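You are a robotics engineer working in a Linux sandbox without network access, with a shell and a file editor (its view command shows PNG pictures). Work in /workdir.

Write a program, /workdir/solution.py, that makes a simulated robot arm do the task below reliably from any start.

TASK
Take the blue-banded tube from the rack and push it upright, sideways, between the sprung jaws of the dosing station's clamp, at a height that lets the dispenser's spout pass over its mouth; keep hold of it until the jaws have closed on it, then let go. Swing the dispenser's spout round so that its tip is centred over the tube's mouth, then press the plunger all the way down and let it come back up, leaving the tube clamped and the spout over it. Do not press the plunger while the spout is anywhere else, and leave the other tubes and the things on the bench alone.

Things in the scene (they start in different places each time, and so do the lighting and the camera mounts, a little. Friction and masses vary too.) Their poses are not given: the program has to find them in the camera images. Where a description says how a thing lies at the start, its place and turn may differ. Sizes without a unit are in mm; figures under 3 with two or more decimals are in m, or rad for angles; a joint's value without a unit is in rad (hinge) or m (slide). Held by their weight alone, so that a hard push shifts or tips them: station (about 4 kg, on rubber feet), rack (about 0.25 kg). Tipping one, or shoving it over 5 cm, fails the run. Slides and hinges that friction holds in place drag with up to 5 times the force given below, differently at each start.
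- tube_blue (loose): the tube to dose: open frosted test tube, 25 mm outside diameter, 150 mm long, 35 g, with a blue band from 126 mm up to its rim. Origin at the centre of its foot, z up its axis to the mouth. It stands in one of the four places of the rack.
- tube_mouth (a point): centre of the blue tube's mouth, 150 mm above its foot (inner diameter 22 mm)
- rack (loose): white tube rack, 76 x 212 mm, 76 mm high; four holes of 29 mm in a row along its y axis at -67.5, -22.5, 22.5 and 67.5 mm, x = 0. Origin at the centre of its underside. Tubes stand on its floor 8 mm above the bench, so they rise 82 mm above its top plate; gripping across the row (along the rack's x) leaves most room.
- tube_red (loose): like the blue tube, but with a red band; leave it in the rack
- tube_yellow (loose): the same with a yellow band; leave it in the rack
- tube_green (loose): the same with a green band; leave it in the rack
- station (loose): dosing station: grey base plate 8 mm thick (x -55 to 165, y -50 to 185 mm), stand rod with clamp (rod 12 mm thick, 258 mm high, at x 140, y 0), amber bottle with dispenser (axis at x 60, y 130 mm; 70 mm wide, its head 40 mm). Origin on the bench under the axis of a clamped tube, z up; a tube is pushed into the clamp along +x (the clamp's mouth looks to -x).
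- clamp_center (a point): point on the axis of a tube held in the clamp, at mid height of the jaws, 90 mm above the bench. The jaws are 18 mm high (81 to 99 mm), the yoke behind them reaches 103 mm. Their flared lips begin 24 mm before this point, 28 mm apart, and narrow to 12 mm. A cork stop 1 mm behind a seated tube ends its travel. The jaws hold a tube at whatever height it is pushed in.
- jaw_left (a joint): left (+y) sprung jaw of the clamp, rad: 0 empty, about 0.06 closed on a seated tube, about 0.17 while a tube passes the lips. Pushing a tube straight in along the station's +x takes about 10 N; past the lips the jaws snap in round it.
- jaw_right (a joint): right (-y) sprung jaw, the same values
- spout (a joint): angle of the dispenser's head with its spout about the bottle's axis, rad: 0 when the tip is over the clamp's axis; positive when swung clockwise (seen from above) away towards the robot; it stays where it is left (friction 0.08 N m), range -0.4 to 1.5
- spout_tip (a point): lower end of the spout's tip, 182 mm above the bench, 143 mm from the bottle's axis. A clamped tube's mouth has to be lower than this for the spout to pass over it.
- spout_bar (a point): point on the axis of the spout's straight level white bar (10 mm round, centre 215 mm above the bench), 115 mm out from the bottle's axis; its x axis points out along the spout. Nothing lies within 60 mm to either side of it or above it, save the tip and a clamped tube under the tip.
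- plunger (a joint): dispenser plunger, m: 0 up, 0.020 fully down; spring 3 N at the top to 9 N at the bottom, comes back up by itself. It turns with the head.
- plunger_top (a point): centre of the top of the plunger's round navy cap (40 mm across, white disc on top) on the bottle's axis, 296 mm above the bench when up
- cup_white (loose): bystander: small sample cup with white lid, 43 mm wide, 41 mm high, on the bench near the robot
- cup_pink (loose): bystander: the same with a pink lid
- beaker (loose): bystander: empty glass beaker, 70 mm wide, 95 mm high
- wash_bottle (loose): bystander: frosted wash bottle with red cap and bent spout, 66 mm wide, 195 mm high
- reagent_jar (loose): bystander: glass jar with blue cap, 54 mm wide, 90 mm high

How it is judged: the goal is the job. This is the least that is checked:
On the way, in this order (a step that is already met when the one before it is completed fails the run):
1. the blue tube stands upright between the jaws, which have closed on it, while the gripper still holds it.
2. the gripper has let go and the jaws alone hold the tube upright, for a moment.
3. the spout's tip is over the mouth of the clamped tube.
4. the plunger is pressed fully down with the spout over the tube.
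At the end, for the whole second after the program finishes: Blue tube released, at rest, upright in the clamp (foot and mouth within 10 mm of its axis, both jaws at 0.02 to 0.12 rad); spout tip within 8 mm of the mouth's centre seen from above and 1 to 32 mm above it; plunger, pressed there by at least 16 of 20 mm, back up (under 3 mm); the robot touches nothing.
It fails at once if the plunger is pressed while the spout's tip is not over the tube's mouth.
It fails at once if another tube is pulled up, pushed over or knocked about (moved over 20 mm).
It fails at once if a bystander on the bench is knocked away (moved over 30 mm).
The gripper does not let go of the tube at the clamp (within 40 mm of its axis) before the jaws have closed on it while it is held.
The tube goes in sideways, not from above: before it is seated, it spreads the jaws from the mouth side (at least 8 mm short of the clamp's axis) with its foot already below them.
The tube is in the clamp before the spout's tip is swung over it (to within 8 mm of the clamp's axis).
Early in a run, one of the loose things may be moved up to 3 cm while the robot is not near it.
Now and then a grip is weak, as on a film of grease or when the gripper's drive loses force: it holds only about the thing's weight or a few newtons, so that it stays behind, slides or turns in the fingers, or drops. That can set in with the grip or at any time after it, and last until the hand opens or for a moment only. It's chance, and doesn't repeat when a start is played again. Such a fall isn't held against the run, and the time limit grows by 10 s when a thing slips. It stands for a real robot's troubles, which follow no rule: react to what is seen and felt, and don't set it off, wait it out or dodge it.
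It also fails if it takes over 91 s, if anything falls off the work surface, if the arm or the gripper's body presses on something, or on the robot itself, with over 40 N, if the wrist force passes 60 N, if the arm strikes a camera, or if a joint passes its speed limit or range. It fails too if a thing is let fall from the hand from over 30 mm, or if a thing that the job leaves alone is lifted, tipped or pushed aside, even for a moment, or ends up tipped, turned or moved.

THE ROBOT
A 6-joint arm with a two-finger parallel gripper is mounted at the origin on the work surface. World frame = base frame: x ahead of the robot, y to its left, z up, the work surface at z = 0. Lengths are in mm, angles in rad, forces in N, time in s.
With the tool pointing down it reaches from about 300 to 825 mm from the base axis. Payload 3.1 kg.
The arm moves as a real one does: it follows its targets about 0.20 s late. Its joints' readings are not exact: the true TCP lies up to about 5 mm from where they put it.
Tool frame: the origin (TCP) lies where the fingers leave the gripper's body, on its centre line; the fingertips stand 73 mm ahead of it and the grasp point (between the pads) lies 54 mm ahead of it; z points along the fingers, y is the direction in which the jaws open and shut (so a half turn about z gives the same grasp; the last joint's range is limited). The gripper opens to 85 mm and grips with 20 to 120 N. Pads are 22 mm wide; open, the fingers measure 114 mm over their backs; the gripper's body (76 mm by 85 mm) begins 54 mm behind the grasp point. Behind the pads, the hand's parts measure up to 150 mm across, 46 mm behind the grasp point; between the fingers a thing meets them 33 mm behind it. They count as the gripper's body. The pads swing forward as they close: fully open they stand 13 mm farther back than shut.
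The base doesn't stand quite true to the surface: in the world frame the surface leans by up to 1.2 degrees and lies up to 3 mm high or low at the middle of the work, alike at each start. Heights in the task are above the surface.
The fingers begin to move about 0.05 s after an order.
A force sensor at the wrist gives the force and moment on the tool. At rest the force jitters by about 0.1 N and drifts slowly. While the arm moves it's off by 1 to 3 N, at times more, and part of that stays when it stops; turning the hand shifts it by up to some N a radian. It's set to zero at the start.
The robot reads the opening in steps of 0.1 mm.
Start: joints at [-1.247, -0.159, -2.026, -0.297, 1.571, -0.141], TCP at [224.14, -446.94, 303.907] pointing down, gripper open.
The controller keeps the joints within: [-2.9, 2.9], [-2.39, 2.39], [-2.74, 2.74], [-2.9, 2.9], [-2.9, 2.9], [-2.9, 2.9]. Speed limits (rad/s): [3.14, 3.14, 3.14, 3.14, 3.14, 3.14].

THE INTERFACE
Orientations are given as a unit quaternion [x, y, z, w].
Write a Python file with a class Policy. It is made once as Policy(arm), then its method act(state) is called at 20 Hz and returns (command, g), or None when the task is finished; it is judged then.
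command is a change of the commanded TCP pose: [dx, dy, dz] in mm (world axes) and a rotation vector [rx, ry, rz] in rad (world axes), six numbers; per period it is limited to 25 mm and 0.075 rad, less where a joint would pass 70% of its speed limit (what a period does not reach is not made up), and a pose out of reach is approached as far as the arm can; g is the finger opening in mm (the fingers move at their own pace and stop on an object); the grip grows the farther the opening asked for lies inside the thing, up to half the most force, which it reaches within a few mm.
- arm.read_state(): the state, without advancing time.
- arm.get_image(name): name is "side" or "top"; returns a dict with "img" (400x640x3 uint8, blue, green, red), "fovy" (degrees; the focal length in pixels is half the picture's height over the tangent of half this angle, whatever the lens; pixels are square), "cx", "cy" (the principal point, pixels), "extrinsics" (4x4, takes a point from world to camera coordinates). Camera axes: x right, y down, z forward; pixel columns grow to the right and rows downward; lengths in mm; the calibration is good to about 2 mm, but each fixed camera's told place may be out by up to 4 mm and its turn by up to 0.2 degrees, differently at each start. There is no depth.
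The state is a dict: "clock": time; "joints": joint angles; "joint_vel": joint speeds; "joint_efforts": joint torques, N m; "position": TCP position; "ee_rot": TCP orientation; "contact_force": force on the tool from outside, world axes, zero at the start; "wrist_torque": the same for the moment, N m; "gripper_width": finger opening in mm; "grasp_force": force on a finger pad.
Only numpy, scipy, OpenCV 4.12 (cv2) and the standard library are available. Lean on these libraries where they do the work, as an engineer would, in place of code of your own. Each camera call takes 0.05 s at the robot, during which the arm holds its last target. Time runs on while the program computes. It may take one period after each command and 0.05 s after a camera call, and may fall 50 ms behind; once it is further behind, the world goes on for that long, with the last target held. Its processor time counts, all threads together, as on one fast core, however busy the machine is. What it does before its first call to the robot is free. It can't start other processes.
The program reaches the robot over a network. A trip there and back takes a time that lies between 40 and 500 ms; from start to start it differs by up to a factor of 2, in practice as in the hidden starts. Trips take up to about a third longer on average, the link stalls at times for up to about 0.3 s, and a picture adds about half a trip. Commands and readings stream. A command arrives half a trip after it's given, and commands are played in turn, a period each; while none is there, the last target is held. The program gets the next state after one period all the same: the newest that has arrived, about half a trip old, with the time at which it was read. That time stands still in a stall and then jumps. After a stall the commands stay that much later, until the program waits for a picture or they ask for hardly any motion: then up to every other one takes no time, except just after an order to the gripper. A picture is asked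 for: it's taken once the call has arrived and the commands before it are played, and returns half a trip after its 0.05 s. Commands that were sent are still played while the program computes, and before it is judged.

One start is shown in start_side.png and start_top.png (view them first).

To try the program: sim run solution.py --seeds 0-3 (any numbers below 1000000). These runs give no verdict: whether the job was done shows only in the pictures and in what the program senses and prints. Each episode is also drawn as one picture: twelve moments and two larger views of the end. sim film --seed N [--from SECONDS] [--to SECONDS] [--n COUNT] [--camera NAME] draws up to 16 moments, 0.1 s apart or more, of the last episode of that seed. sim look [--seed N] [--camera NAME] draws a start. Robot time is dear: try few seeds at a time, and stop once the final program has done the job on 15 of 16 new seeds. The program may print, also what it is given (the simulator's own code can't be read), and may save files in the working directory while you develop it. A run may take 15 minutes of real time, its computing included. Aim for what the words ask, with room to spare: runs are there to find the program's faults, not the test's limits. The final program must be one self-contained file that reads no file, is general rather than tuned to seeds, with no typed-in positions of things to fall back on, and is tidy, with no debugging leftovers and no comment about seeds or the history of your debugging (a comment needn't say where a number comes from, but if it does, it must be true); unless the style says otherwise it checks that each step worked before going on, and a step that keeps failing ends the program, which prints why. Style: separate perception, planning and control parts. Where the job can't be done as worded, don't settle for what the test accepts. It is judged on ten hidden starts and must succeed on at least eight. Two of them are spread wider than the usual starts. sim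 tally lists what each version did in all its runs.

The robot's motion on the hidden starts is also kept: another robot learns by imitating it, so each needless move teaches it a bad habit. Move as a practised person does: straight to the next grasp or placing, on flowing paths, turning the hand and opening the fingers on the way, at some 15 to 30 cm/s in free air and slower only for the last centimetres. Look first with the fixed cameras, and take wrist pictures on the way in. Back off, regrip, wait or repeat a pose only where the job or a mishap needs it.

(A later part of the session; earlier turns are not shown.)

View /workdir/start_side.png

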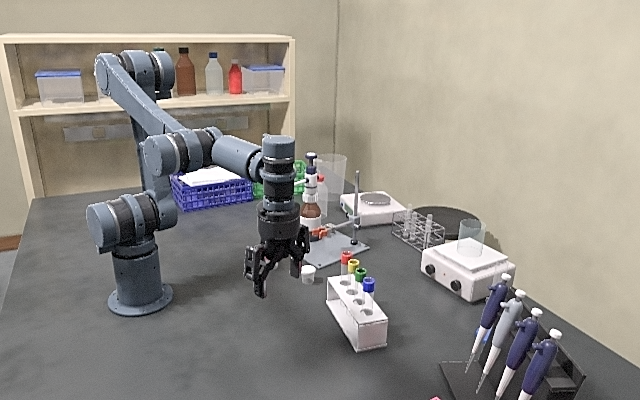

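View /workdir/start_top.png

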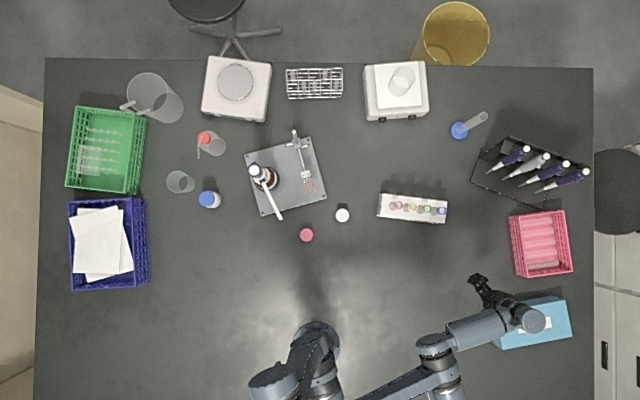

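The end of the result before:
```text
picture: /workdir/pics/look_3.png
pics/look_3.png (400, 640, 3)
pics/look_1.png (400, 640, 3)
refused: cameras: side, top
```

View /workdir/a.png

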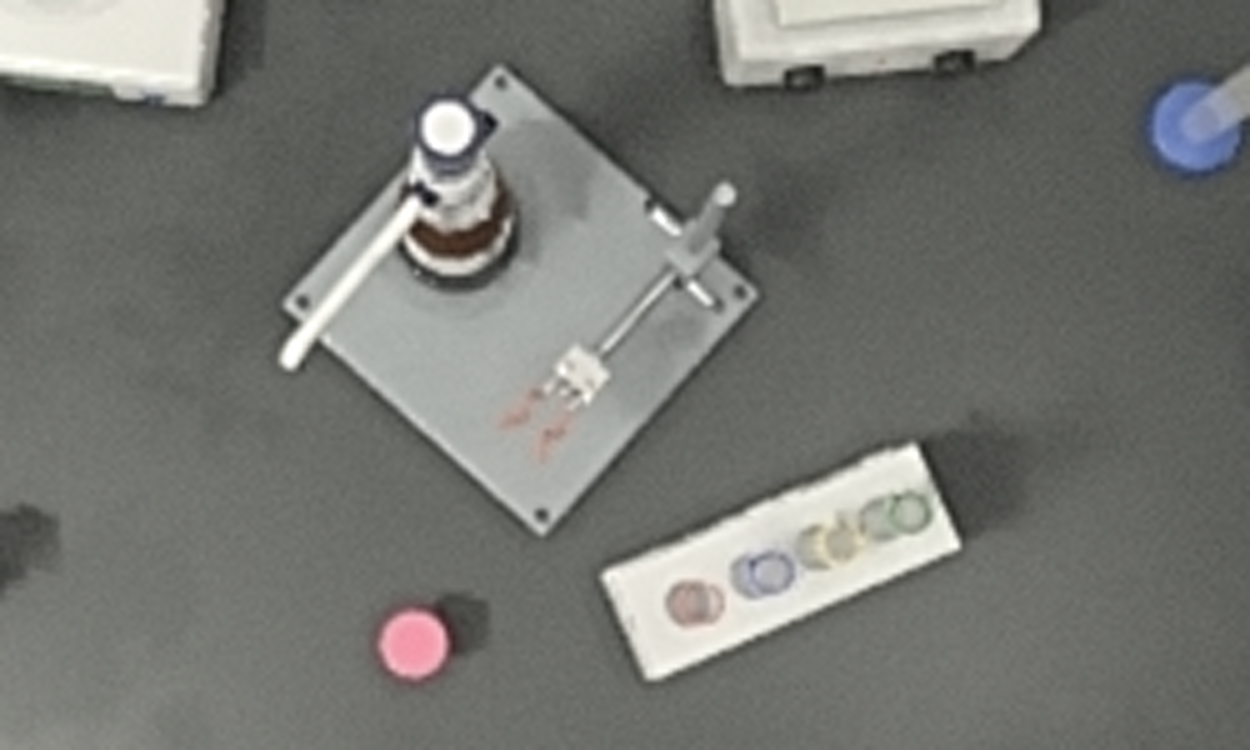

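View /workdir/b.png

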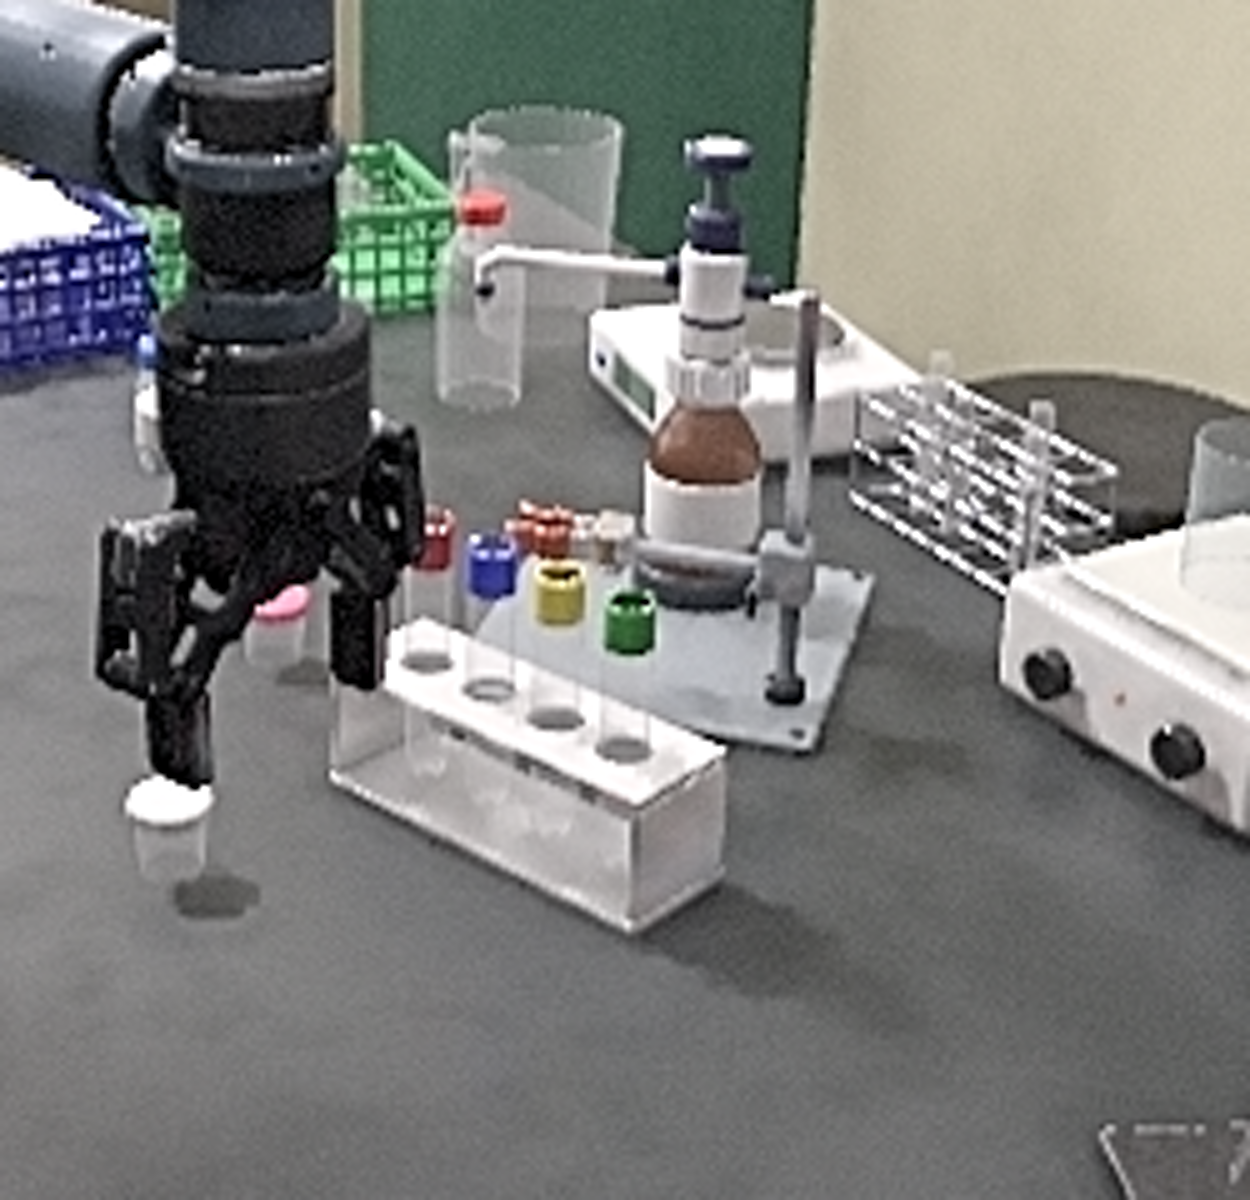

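```bash
cd /workdir; mkdir -p looks; for s in $(seq 0 23); do for c in top side; do p=$(sim look --seed $s --camera $c | sed 's/picture: //'); mv $p looks/${c}_$s.png; done; done; python3 -c "
import cv2,numpy as np
for c,sl in (('top',np.s_[90:290,170:500]),('side',np.s_[120:390,170:500])):
  for k in range(2):
    ims=[cv2.resize(cv2.imread(f'looks/{c}_{s}.png')[sl],None,fx=1.5,fy=1.5,interpolation=cv2.INTER_CUBIC) for s in range(12*k,12*k+12)]
    cv2.imwrite(f'm_{c}{k}.png',np.vstack([np.hstack(ims[i:i+4]) for i in range(0,12,4)]))
"
```

View /workdir/m_top0.png

View /workdir/m_top1.png

View /workdir/m_side0.png

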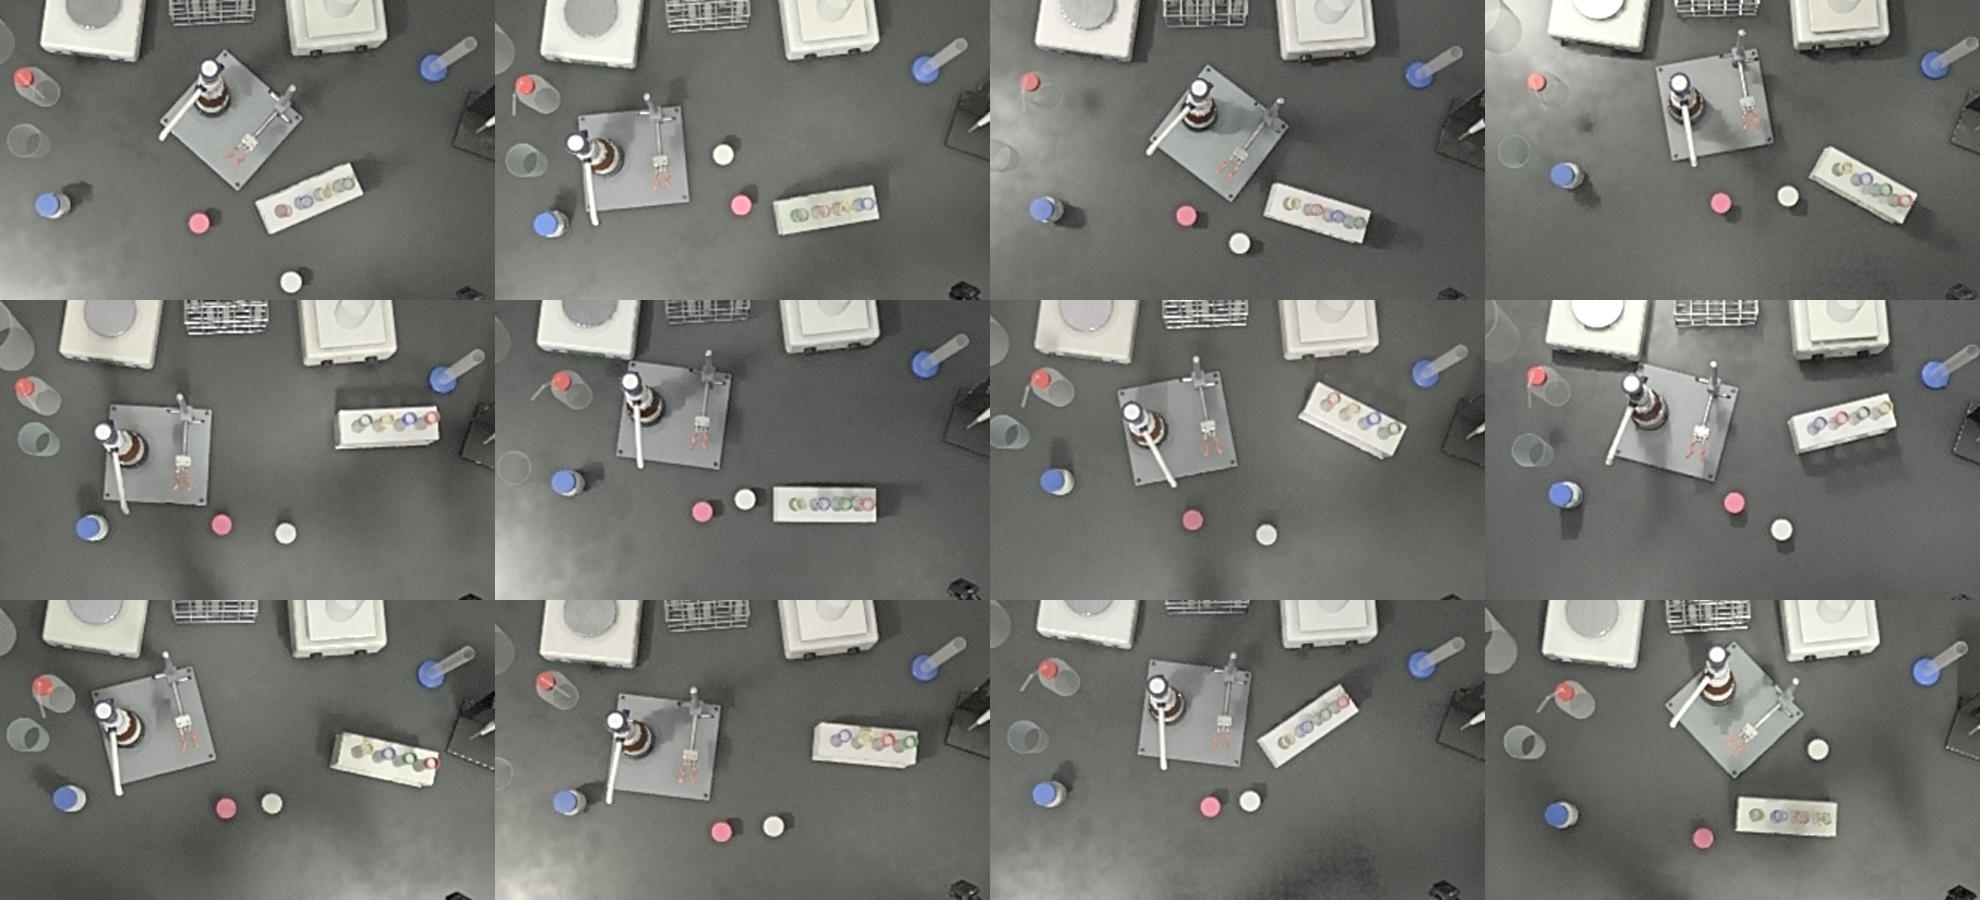

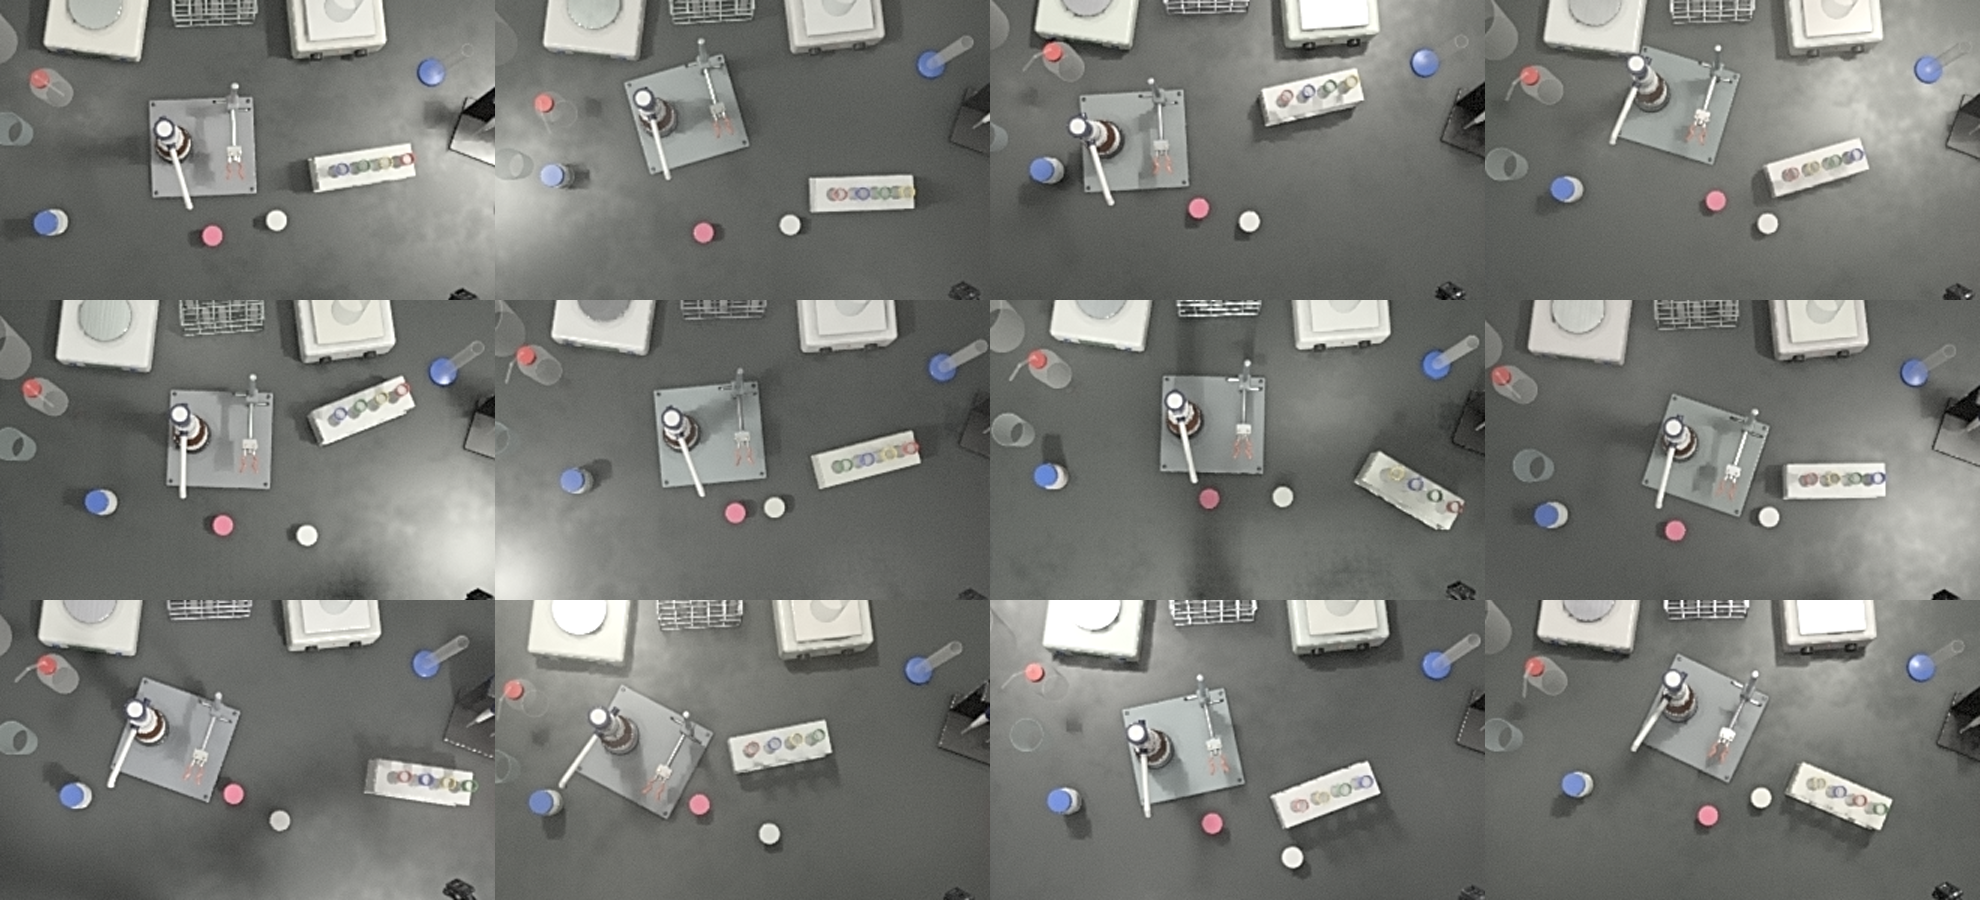

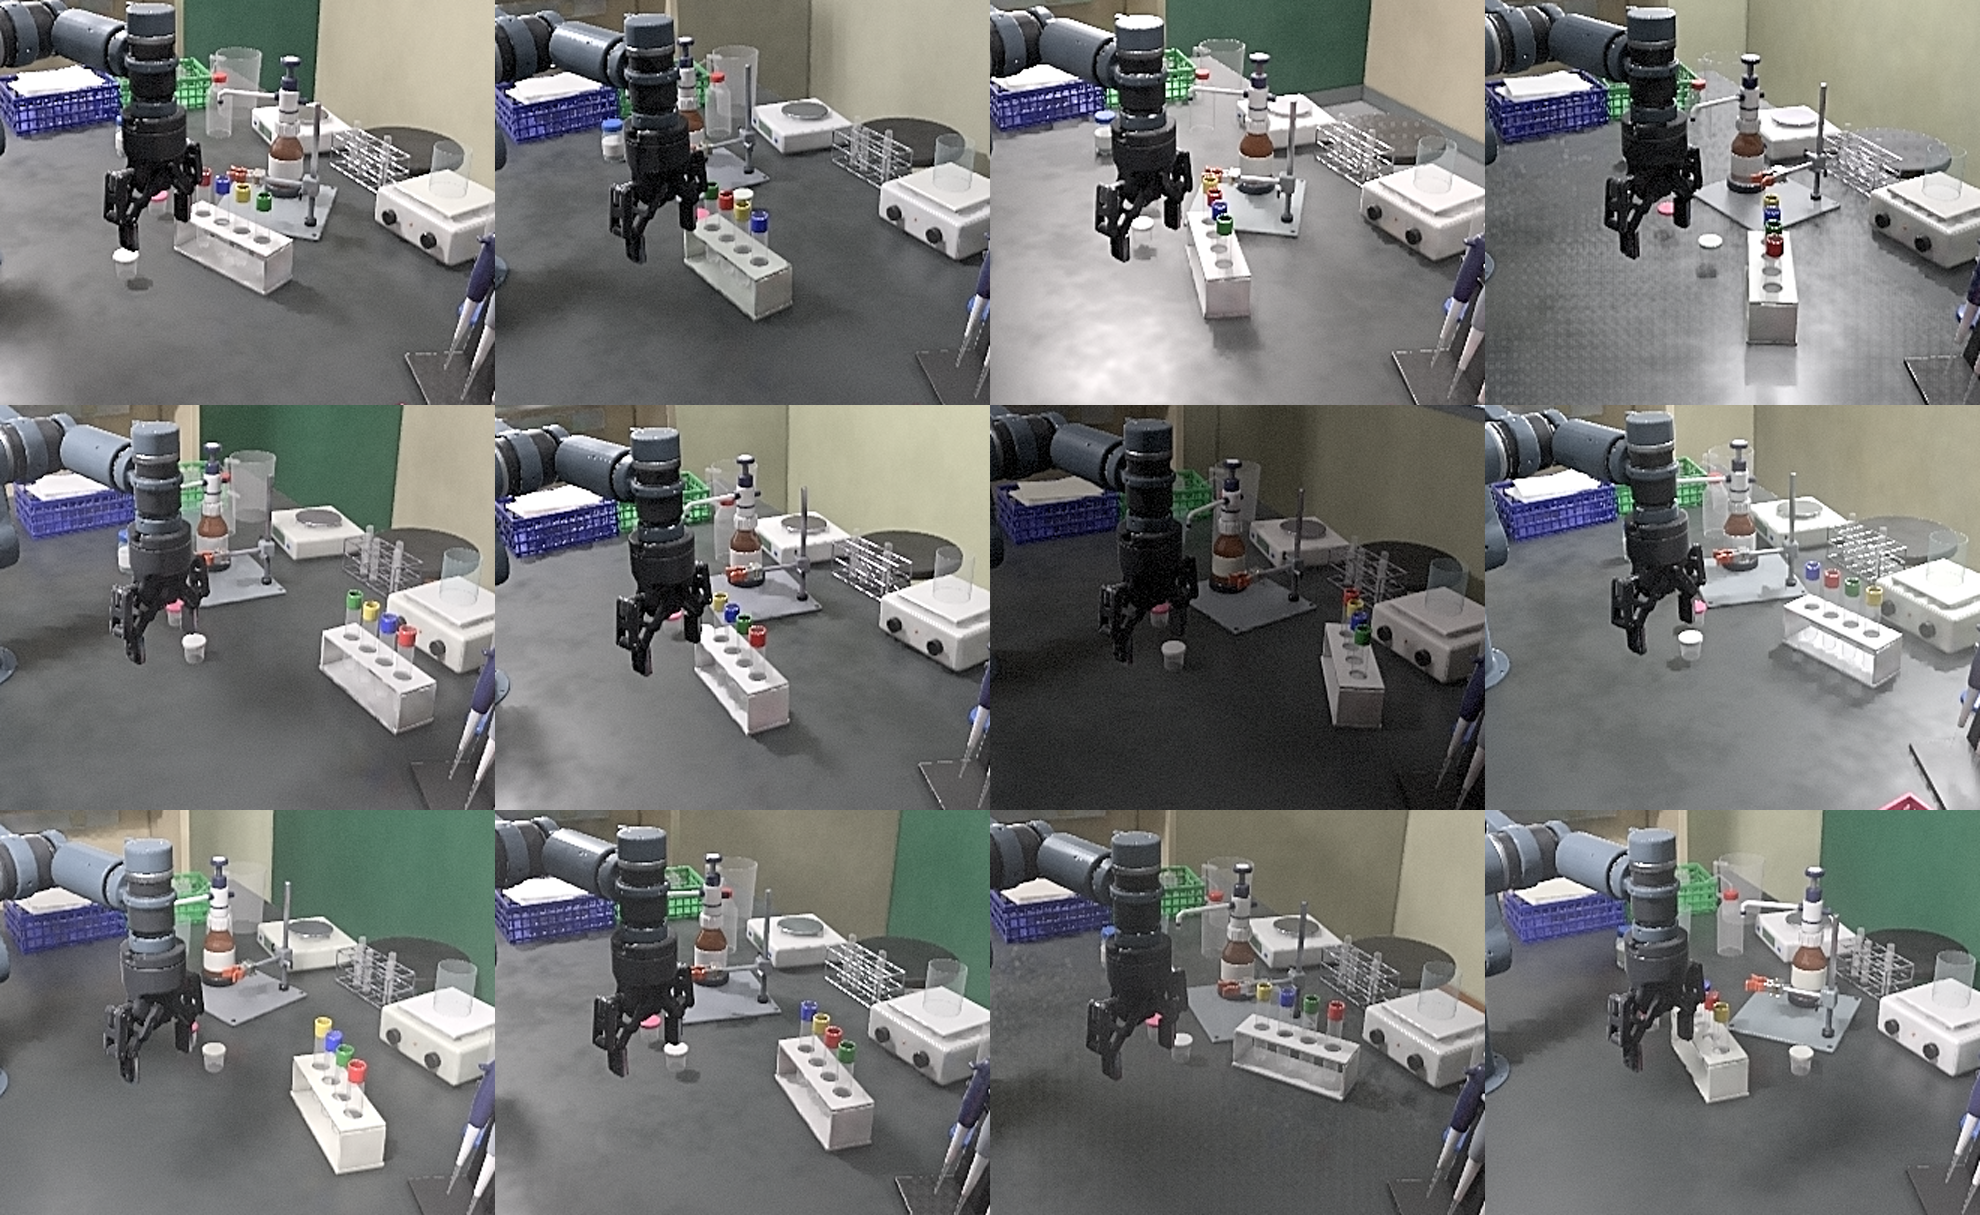

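```bash
cd /workdir; cat > dev/probe2.py <<'E'
import numpy as np, pickle, os
from scipy.spatial.transform import Rotation as R
def down(y): return R.from_euler('z',y)*R.from_euler('x',np.pi)
class Policy:
    def __init__(s, arm):
        s.arm=arm; s.g=None; s.log=[]; s.pics=[]
    def act(s, st):
        s.st=st
        if s.g is None:
            s.p=st['position'].copy(); s.r=R.from_quat(st['ee_rot']); s.g=s.run(); s.w=85
        o=next(s.g,None)
        s.log.append((st,s.p.copy(),s.r.as_quat(),s.w))
        if o is None: pickle.dump((s.log,s.pics),open('/workdir/data/kin.pkl','wb'))
        return o
    def mv(s,p,r,T,w):
        s.w=w;n=int(T*20);p0=s.p.copy();r0=s.r;rv=(r*r0.inv()).as_rotvec()
        for i in range(1,n+1):
            u=i/n;u=u*u*(3-2*u);q=p0+(np.array(p)-p0)*u;rr=R.from_rotvec(rv*u)*r0
            c=np.r_[q-s.p,(rr*s.r.inv()).as_rotvec()];s.p=q;s.r=rr
            yield c,w
        for i in range(10): yield np.zeros(6),w
        s.pics.append((s.arm.get_image('top'),s.arm.get_image('side'),s.arm.read_state()))
    def run(s):
        yield from s.mv([440,-170,260],down(-1.2),2,55)
        yield from s.mv([470,-20,270],down(-2.2),1.5,25)
        yield from s.mv([420,-250,350],R.from_rotvec([.3,-.4,0])*down(-1),2,0)
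        yield from s.mv([600,-300,260],down(-1.57),1.5,0)
E
sim run dev/probe2.py --seeds 0; python3 -c "
import pickle,cv2,numpy as np
np.set_printoptions(precision=2,suppress=True,linewidth=200)
log,pics=pickle.load(open('data/kin.pkl','rb'))
for st,p,q,w in log[:115:2]: print('%.2f'%st['clock'],p,st['position']-p,st['contact_force'],st['gripper_width'],st['joints'])
cv2.imwrite('a.png',np.vstack([np.hstack([cv2.resize(x['img'][60:380,180:540],None,fx=2.5,fy=2.5,interpolation=cv2.INTER_CUBIC) for x in p[:2]]) for p in pics[:2]]))
cv2.imwrite('b.png',np.vstack([np.hstack([cv2.resize(x['img'][60:380,180:540],None,fx=2.5,fy=2.5,interpolation=cv2.INTER_CUBIC) for x in p[:2]]) for p in pics[2:]]))
"
```

View /workdir/a.png

View /workdir/b.png

```text
seed 0: ran (12.09 s)
  peaks (forces smoothed over 0.04 s; joint_speed as a share of its limit): {'wrist_N': 1.71, 'joint_speed': 0.42}
seed 0 drawn, picture: /workdir/pics/film_2_0.png
1 run
0.00 [ 222.33 -444.26  298.58] [-0.4  -0.51  0.07] [0. 0. 0.] 85.40999999999998 [-1.25 -0.16 -2.03 -0.29  1.57 -0.14]
0.05 [ 225.42 -440.37  298.03] [-3.5  -4.39  0.62] [0.09 0.02 0.02] 85.40999999999998 [-1.25 -0.16 -2.03 -0.29  1.57 -0.14]
0.14 [ 231.3  -432.96  296.99] [ -9.36 -11.8    1.72] [ 0.12  0.07 -0.  ] 82.02999999999999 [-1.25 -0.16 -2.03 -0.29  1.57 -0.14]
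0.24 [ 239.63 -422.47  295.52] [-17.7  -22.19   3.66] [-0.13 -0.02 -0.32] 68.63999999999999 [-1.25 -0.16 -2.03 -0.29  1.57 -0.14]
0.34 [ 250.08 -409.3   293.66] [-26.2  -34.26   7.91] [-0.46 -0.17  0.4 ] 55.51 [-1.24 -0.16 -2.03 -0.29  1.57 -0.13]
0.45 [ 262.33 -393.86  291.49] [-32.44 -43.91  10.75] [0.24 0.01 0.29] 54.989999999999995 [-1.23 -0.17 -2.04 -0.3   1.57 -0.12]
0.54 [ 276.06 -376.57  289.06] [-40.11 -54.25  12.31] [-0.52 -0.28 -0.88] 54.989999999999995 [-1.21 -0.18 -2.05 -0.3   1.57 -0.1 ]
0.65 [ 290.93 -357.83  286.42] [-45.23 -61.44  13.48] [-0.47  0.43 -0.01] 54.989999999999995 [-1.18 -0.2  -2.07 -0.3   1.57 -0.07]
0.72 [ 306.61 -338.07  283.64] [-53.78 -72.48  15.1 ] [-0.83 -0.76 -0.13] 54.989999999999995 [-1.16 -0.21 -2.08 -0.3   1.57 -0.05]
0.84 [ 322.79 -317.68  280.78] [-54.54 -73.86  15.39] [-0.25 -0.7  -0.06] 54.989999999999995 [-1.12 -0.23 -2.11 -0.31  1.57  0.01]
0.95 [ 339.13 -297.09  277.88] [-55.72 -75.68  15.73] [-0.49 -0.81 -0.69] 54.989999999999995 [-1.07 -0.25 -2.13 -0.31  1.57  0.06]
1.04 [ 355.31 -276.71  275.01] [-58.1  -78.91  16.23] [0.26 0.3  0.25] 54.989999999999995 [-1.03 -0.27 -2.15 -0.32  1.57  0.11]
1.14 [ 371.   -256.94  272.23] [-58.04 -79.04  16.28] [0.25 0.35 0.  ] 54.989999999999995 [-0.97 -0.28 -2.17 -0.32  1.57  0.17]
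1.23 [ 385.87 -238.2   269.59] [-58.12 -79.27  16.33] [ 0.2   0.25 -0.28] 54.989999999999995 [-0.92 -0.29 -2.18 -0.33  1.57  0.23]
1.35 [ 399.6  -220.91  267.16] [-52.94 -72.83  15.44] [-0.17  0.69 -1.31] 54.989999999999995 [-0.86 -0.29 -2.19 -0.34  1.57  0.3 ]
1.45 [ 411.85 -205.47  264.99] [-49.44 -68.04  15.88] [ 0.28 -0.91 -0.48] 54.989999999999995 [-0.8  -0.29 -2.2  -0.35  1.57  0.36]
1.55 [ 422.3  -192.3   263.14] [-44.68 -61.92  16.6 ] [0.24 0.56 0.12] 54.989999999999995 [-0.75 -0.28 -2.2  -0.36  1.57  0.42]
1.64 [ 430.63 -181.81  261.66] [-39.95 -55.54  15.79] [0.85 0.05 1.26] 54.989999999999995 [-0.7  -0.27 -2.2  -0.37  1.57  0.48]
1.73 [ 436.5  -174.4   260.62] [-34.13 -46.75  13.42] [ 1.12  0.51 -0.12] 54.989999999999995 [-0.65 -0.26 -2.2  -0.38  1.56  0.52]
1.85 [ 439.6  -170.51  260.07] [-24.4  -31.16   8.73] [ 1.   -0.2  -0.48] 54.989999999999995 [-0.6  -0.25 -2.2  -0.39  1.56  0.58]
1.95 [ 440. -170.  260.] [-14.71 -16.63   6.07] [ 1.48  0.5  -0.61] 54.989999999999995 [-0.56 -0.23 -2.2  -0.4   1.56  0.62]
2.05 [ 440. -170.  260.] [-7.3  -7.47  5.03] [ 1.24  0.41 -0.28] 54.989999999999995 [-0.54 -0.22 -2.19 -0.41  1.57  0.64]
2.15 [ 440. -170.  260.] [-2.   -2.8   5.04] [ 0.45  0.41 -0.39] 54.989999999999995 [-0.52 -0.21 -2.19 -0.42  1.57  0.66]
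2.23 [ 440. -170.  260.] [ 0.21 -1.54  4.99] [ 0.44  0.21 -0.16] 54.989999999999995 [-0.52 -0.2  -2.18 -0.42  1.56  0.67]
2.35 [ 440. -170.  260.] [ 1.47 -1.46  4.97] [ 0.49 -0.1  -0.27] 54.989999999999995 [-0.52 -0.2  -2.18 -0.42  1.56  0.68]
2.43 [ 440.1  -169.51  260.03] [ 1.72 -2.2   4.98] [ 0.44 -0.09 -0.38] 54.989999999999995 [-0.52 -0.2  -2.18 -0.42  1.56  0.68]
2.99 [ 440.84 -165.8   260.28] [ 1.35 -6.37  4.94] [ 0.48 -0.1  -0.33] 54.989999999999995 [-0.52 -0.2  -2.18 -0.42  1.56  0.68]
3.10 [ 442.22 -158.89  260.74] [ -0.03 -13.3    4.5 ] [ 0.6  -0.02 -0.33] 50.309999999999995 [-0.52 -0.2  -2.18 -0.42  1.56  0.68]
3.20 [ 444.14 -149.31  261.38] [ -1.77 -22.43   3.86] [ 0.37 -0.5  -0.3 ] 35.489999999999995 [-0.52 -0.2  -2.18 -0.42  1.56  0.69]
3.30 [ 446.48 -137.6   262.16] [ -3.25 -31.87   3.06] [ 0.64 -0.56 -0.4 ] 25.089999999999996 [-0.51 -0.2  -2.18 -0.42  1.56  0.71]
3.40 [ 449.14 -124.29  263.05] [ -4.38 -41.01   2.23] [ 0.61 -0.76 -0.25] 24.959999999999997 [-0.5  -0.2  -2.18 -0.42  1.56  0.76]
3.48 [ 452.02 -109.91  264.01] [ -5.83 -51.12   2.4 ] [ 1.31 -0.51 -0.14] 24.959999999999997 [-0.49 -0.2  -2.18 -0.42  1.56  0.81]
3.59 [455. -95. 265.] [ -6.74 -56.84   2.59] [ 1.37 -0.57 -0.15] 24.959999999999997 [-0.47 -0.2  -2.18 -0.41  1.56  0.91]
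3.69 [457.98 -80.09 265.99] [ -7.23 -60.52   2.66] [ 1.98 -1.68  0.06] 24.959999999999997 [-0.45 -0.21 -2.18 -0.41  1.55  1.01]
3.79 [460.86 -65.71 266.95] [ -7.31 -61.5    2.4 ] [ 2.61 -1.84  0.07] 24.959999999999997 [-0.42 -0.21 -2.18 -0.4   1.55  1.12]
3.90 [463.52 -52.4  267.84] [ -7.16 -59.25   1.64] [ 3.34 -2.01 -0.95] 24.959999999999997 [-0.38 -0.22 -2.18 -0.4   1.55  1.26]
4.00 [465.86 -40.69 268.62] [ -7.1  -56.03   0.42] [ 2.81 -1.45 -0.69] 24.959999999999997 [-0.35 -0.22 -2.18 -0.39  1.55  1.39]
4.10 [467.78 -31.11 269.26] [ -6.02 -51.2    0.7 ] [ 4.35 -2.88 -0.16] 24.959999999999997 [-0.32 -0.22 -2.17 -0.38  1.55  1.52]
4.20 [469.16 -24.2  269.72] [ -4.61 -44.44   1.73] [ 4.98 -3.53  0.39] 24.959999999999997 [-0.29 -0.22 -2.17 -0.38  1.55  1.64]
4.30 [469.9  -20.49 269.97] [ -2.85 -35.63   3.39] [ 4.87 -3.61  0.21] 24.959999999999997 [-0.26 -0.22 -2.16 -0.37  1.55  1.75]
4.39 [470. -20. 270.] [ -0.91 -25.69   5.18] [ 4.27 -3.13 -0.02] 24.959999999999997 [-0.24 -0.22 -2.16 -0.37  1.55  1.83]
4.50 [470. -20. 270.] [  1.02 -14.43   5.99] [ 5.04 -4.01 -0.53] 24.959999999999997 [-0.22 -0.22 -2.16 -0.37  1.55  1.91]
4.60 [470. -20. 270.] [ 2.2  -7.21  6.41] [ 5.29 -3.94 -0.11] 24.959999999999997 [-0.2  -0.21 -2.15 -0.37  1.56  1.96]
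4.69 [470. -20. 270.] [ 2.55 -4.58  6.41] [ 4.91 -4.53  0.08] 24.959999999999997 [-0.2  -0.21 -2.15 -0.36  1.56  1.99]
4.79 [470. -20. 270.] [ 2.48 -3.26  5.94] [ 5.01 -4.35 -0.28] 24.959999999999997 [-0.19 -0.21 -2.15 -0.36  1.56  2.  ]
4.88 [469.91 -20.42 270.15] [ 2.53 -2.34  5.58] [ 5.09 -4.7  -0.19] 24.959999999999997 [-0.19 -0.21 -2.15 -0.36  1.56  2.  ]
5.44 [469.2  -23.69 271.28] [3.04 1.48 4.  ] [ 4.98 -4.55 -0.02] 24.959999999999997 [-0.19 -0.21 -2.15 -0.36  1.56  2.  ]
5.54 [467.85 -29.88 273.44] [4.38 7.69 1.85] [ 5.13 -4.66 -0.17] 20.28 [-0.19 -0.21 -2.15 -0.36  1.56  2.  ]
5.64 [465.94 -38.67 276.49] [ 6.3  16.52 -1.21] [ 4.92 -4.59 -0.12] 5.46 [-0.19 -0.21 -2.15 -0.36  1.56  2.  ]
5.74 [463.55 -49.69 280.33] [ 8.75 26.36 -4.89] [ 5.2  -4.29 -0.6 ] 0.0 [-0.2  -0.21 -2.15 -0.36  1.56  1.99]
5.83 [460.74 -62.61 284.82] [11.81 34.94 -6.14] [ 5.58 -4.23  0.22] 0.0 [-0.21 -0.22 -2.15 -0.37  1.56  1.95]
5.94 [457.59 -77.09 289.86] [13.34 41.81 -8.71] [ 5.65 -3.54  0.28] 0.0 [-0.22 -0.23 -2.17 -0.39  1.57  1.9 ]
6.04 [454.18 -92.77 295.31] [ 14.8   47.98 -10.8 ] [ 5.46 -3.51  0.47] 0.0 [-0.25 -0.24 -2.18 -0.41  1.58  1.83]
6.14 [ 450.58 -109.32  301.07] [ 15.99  52.93 -12.49] [ 4.22 -2.8   0.51] 0.0 [-0.28 -0.26 -2.19 -0.43  1.59  1.74]
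6.24 [ 446.87 -126.38  307.  ] [ 16.9   56.61 -13.74] [ 3.86 -2.91  0.82] 0.0 [-0.31 -0.28 -2.21 -0.45  1.61  1.63]
6.34 [ 443.13 -143.62  313.  ] [ 17.53  59.03 -14.58] [ 3.65 -2.6   1.11] 0.0 [-0.36 -0.29 -2.22 -0.48  1.64  1.52]
6.44 [ 439.42 -160.68  318.93] [ 17.45  59.23 -15.1 ] [ 3.52 -1.67  0.33] 0.0 [-0.4  -0.31 -2.23 -0.5   1.66  1.4 ]
6.54 [ 435.82 -177.23  324.69] [ 17.42  59.12 -15.15] [ 2.68 -2.41  1.11] 0.0 [-0.45 -0.32 -2.24 -0.51  1.7   1.27]
```

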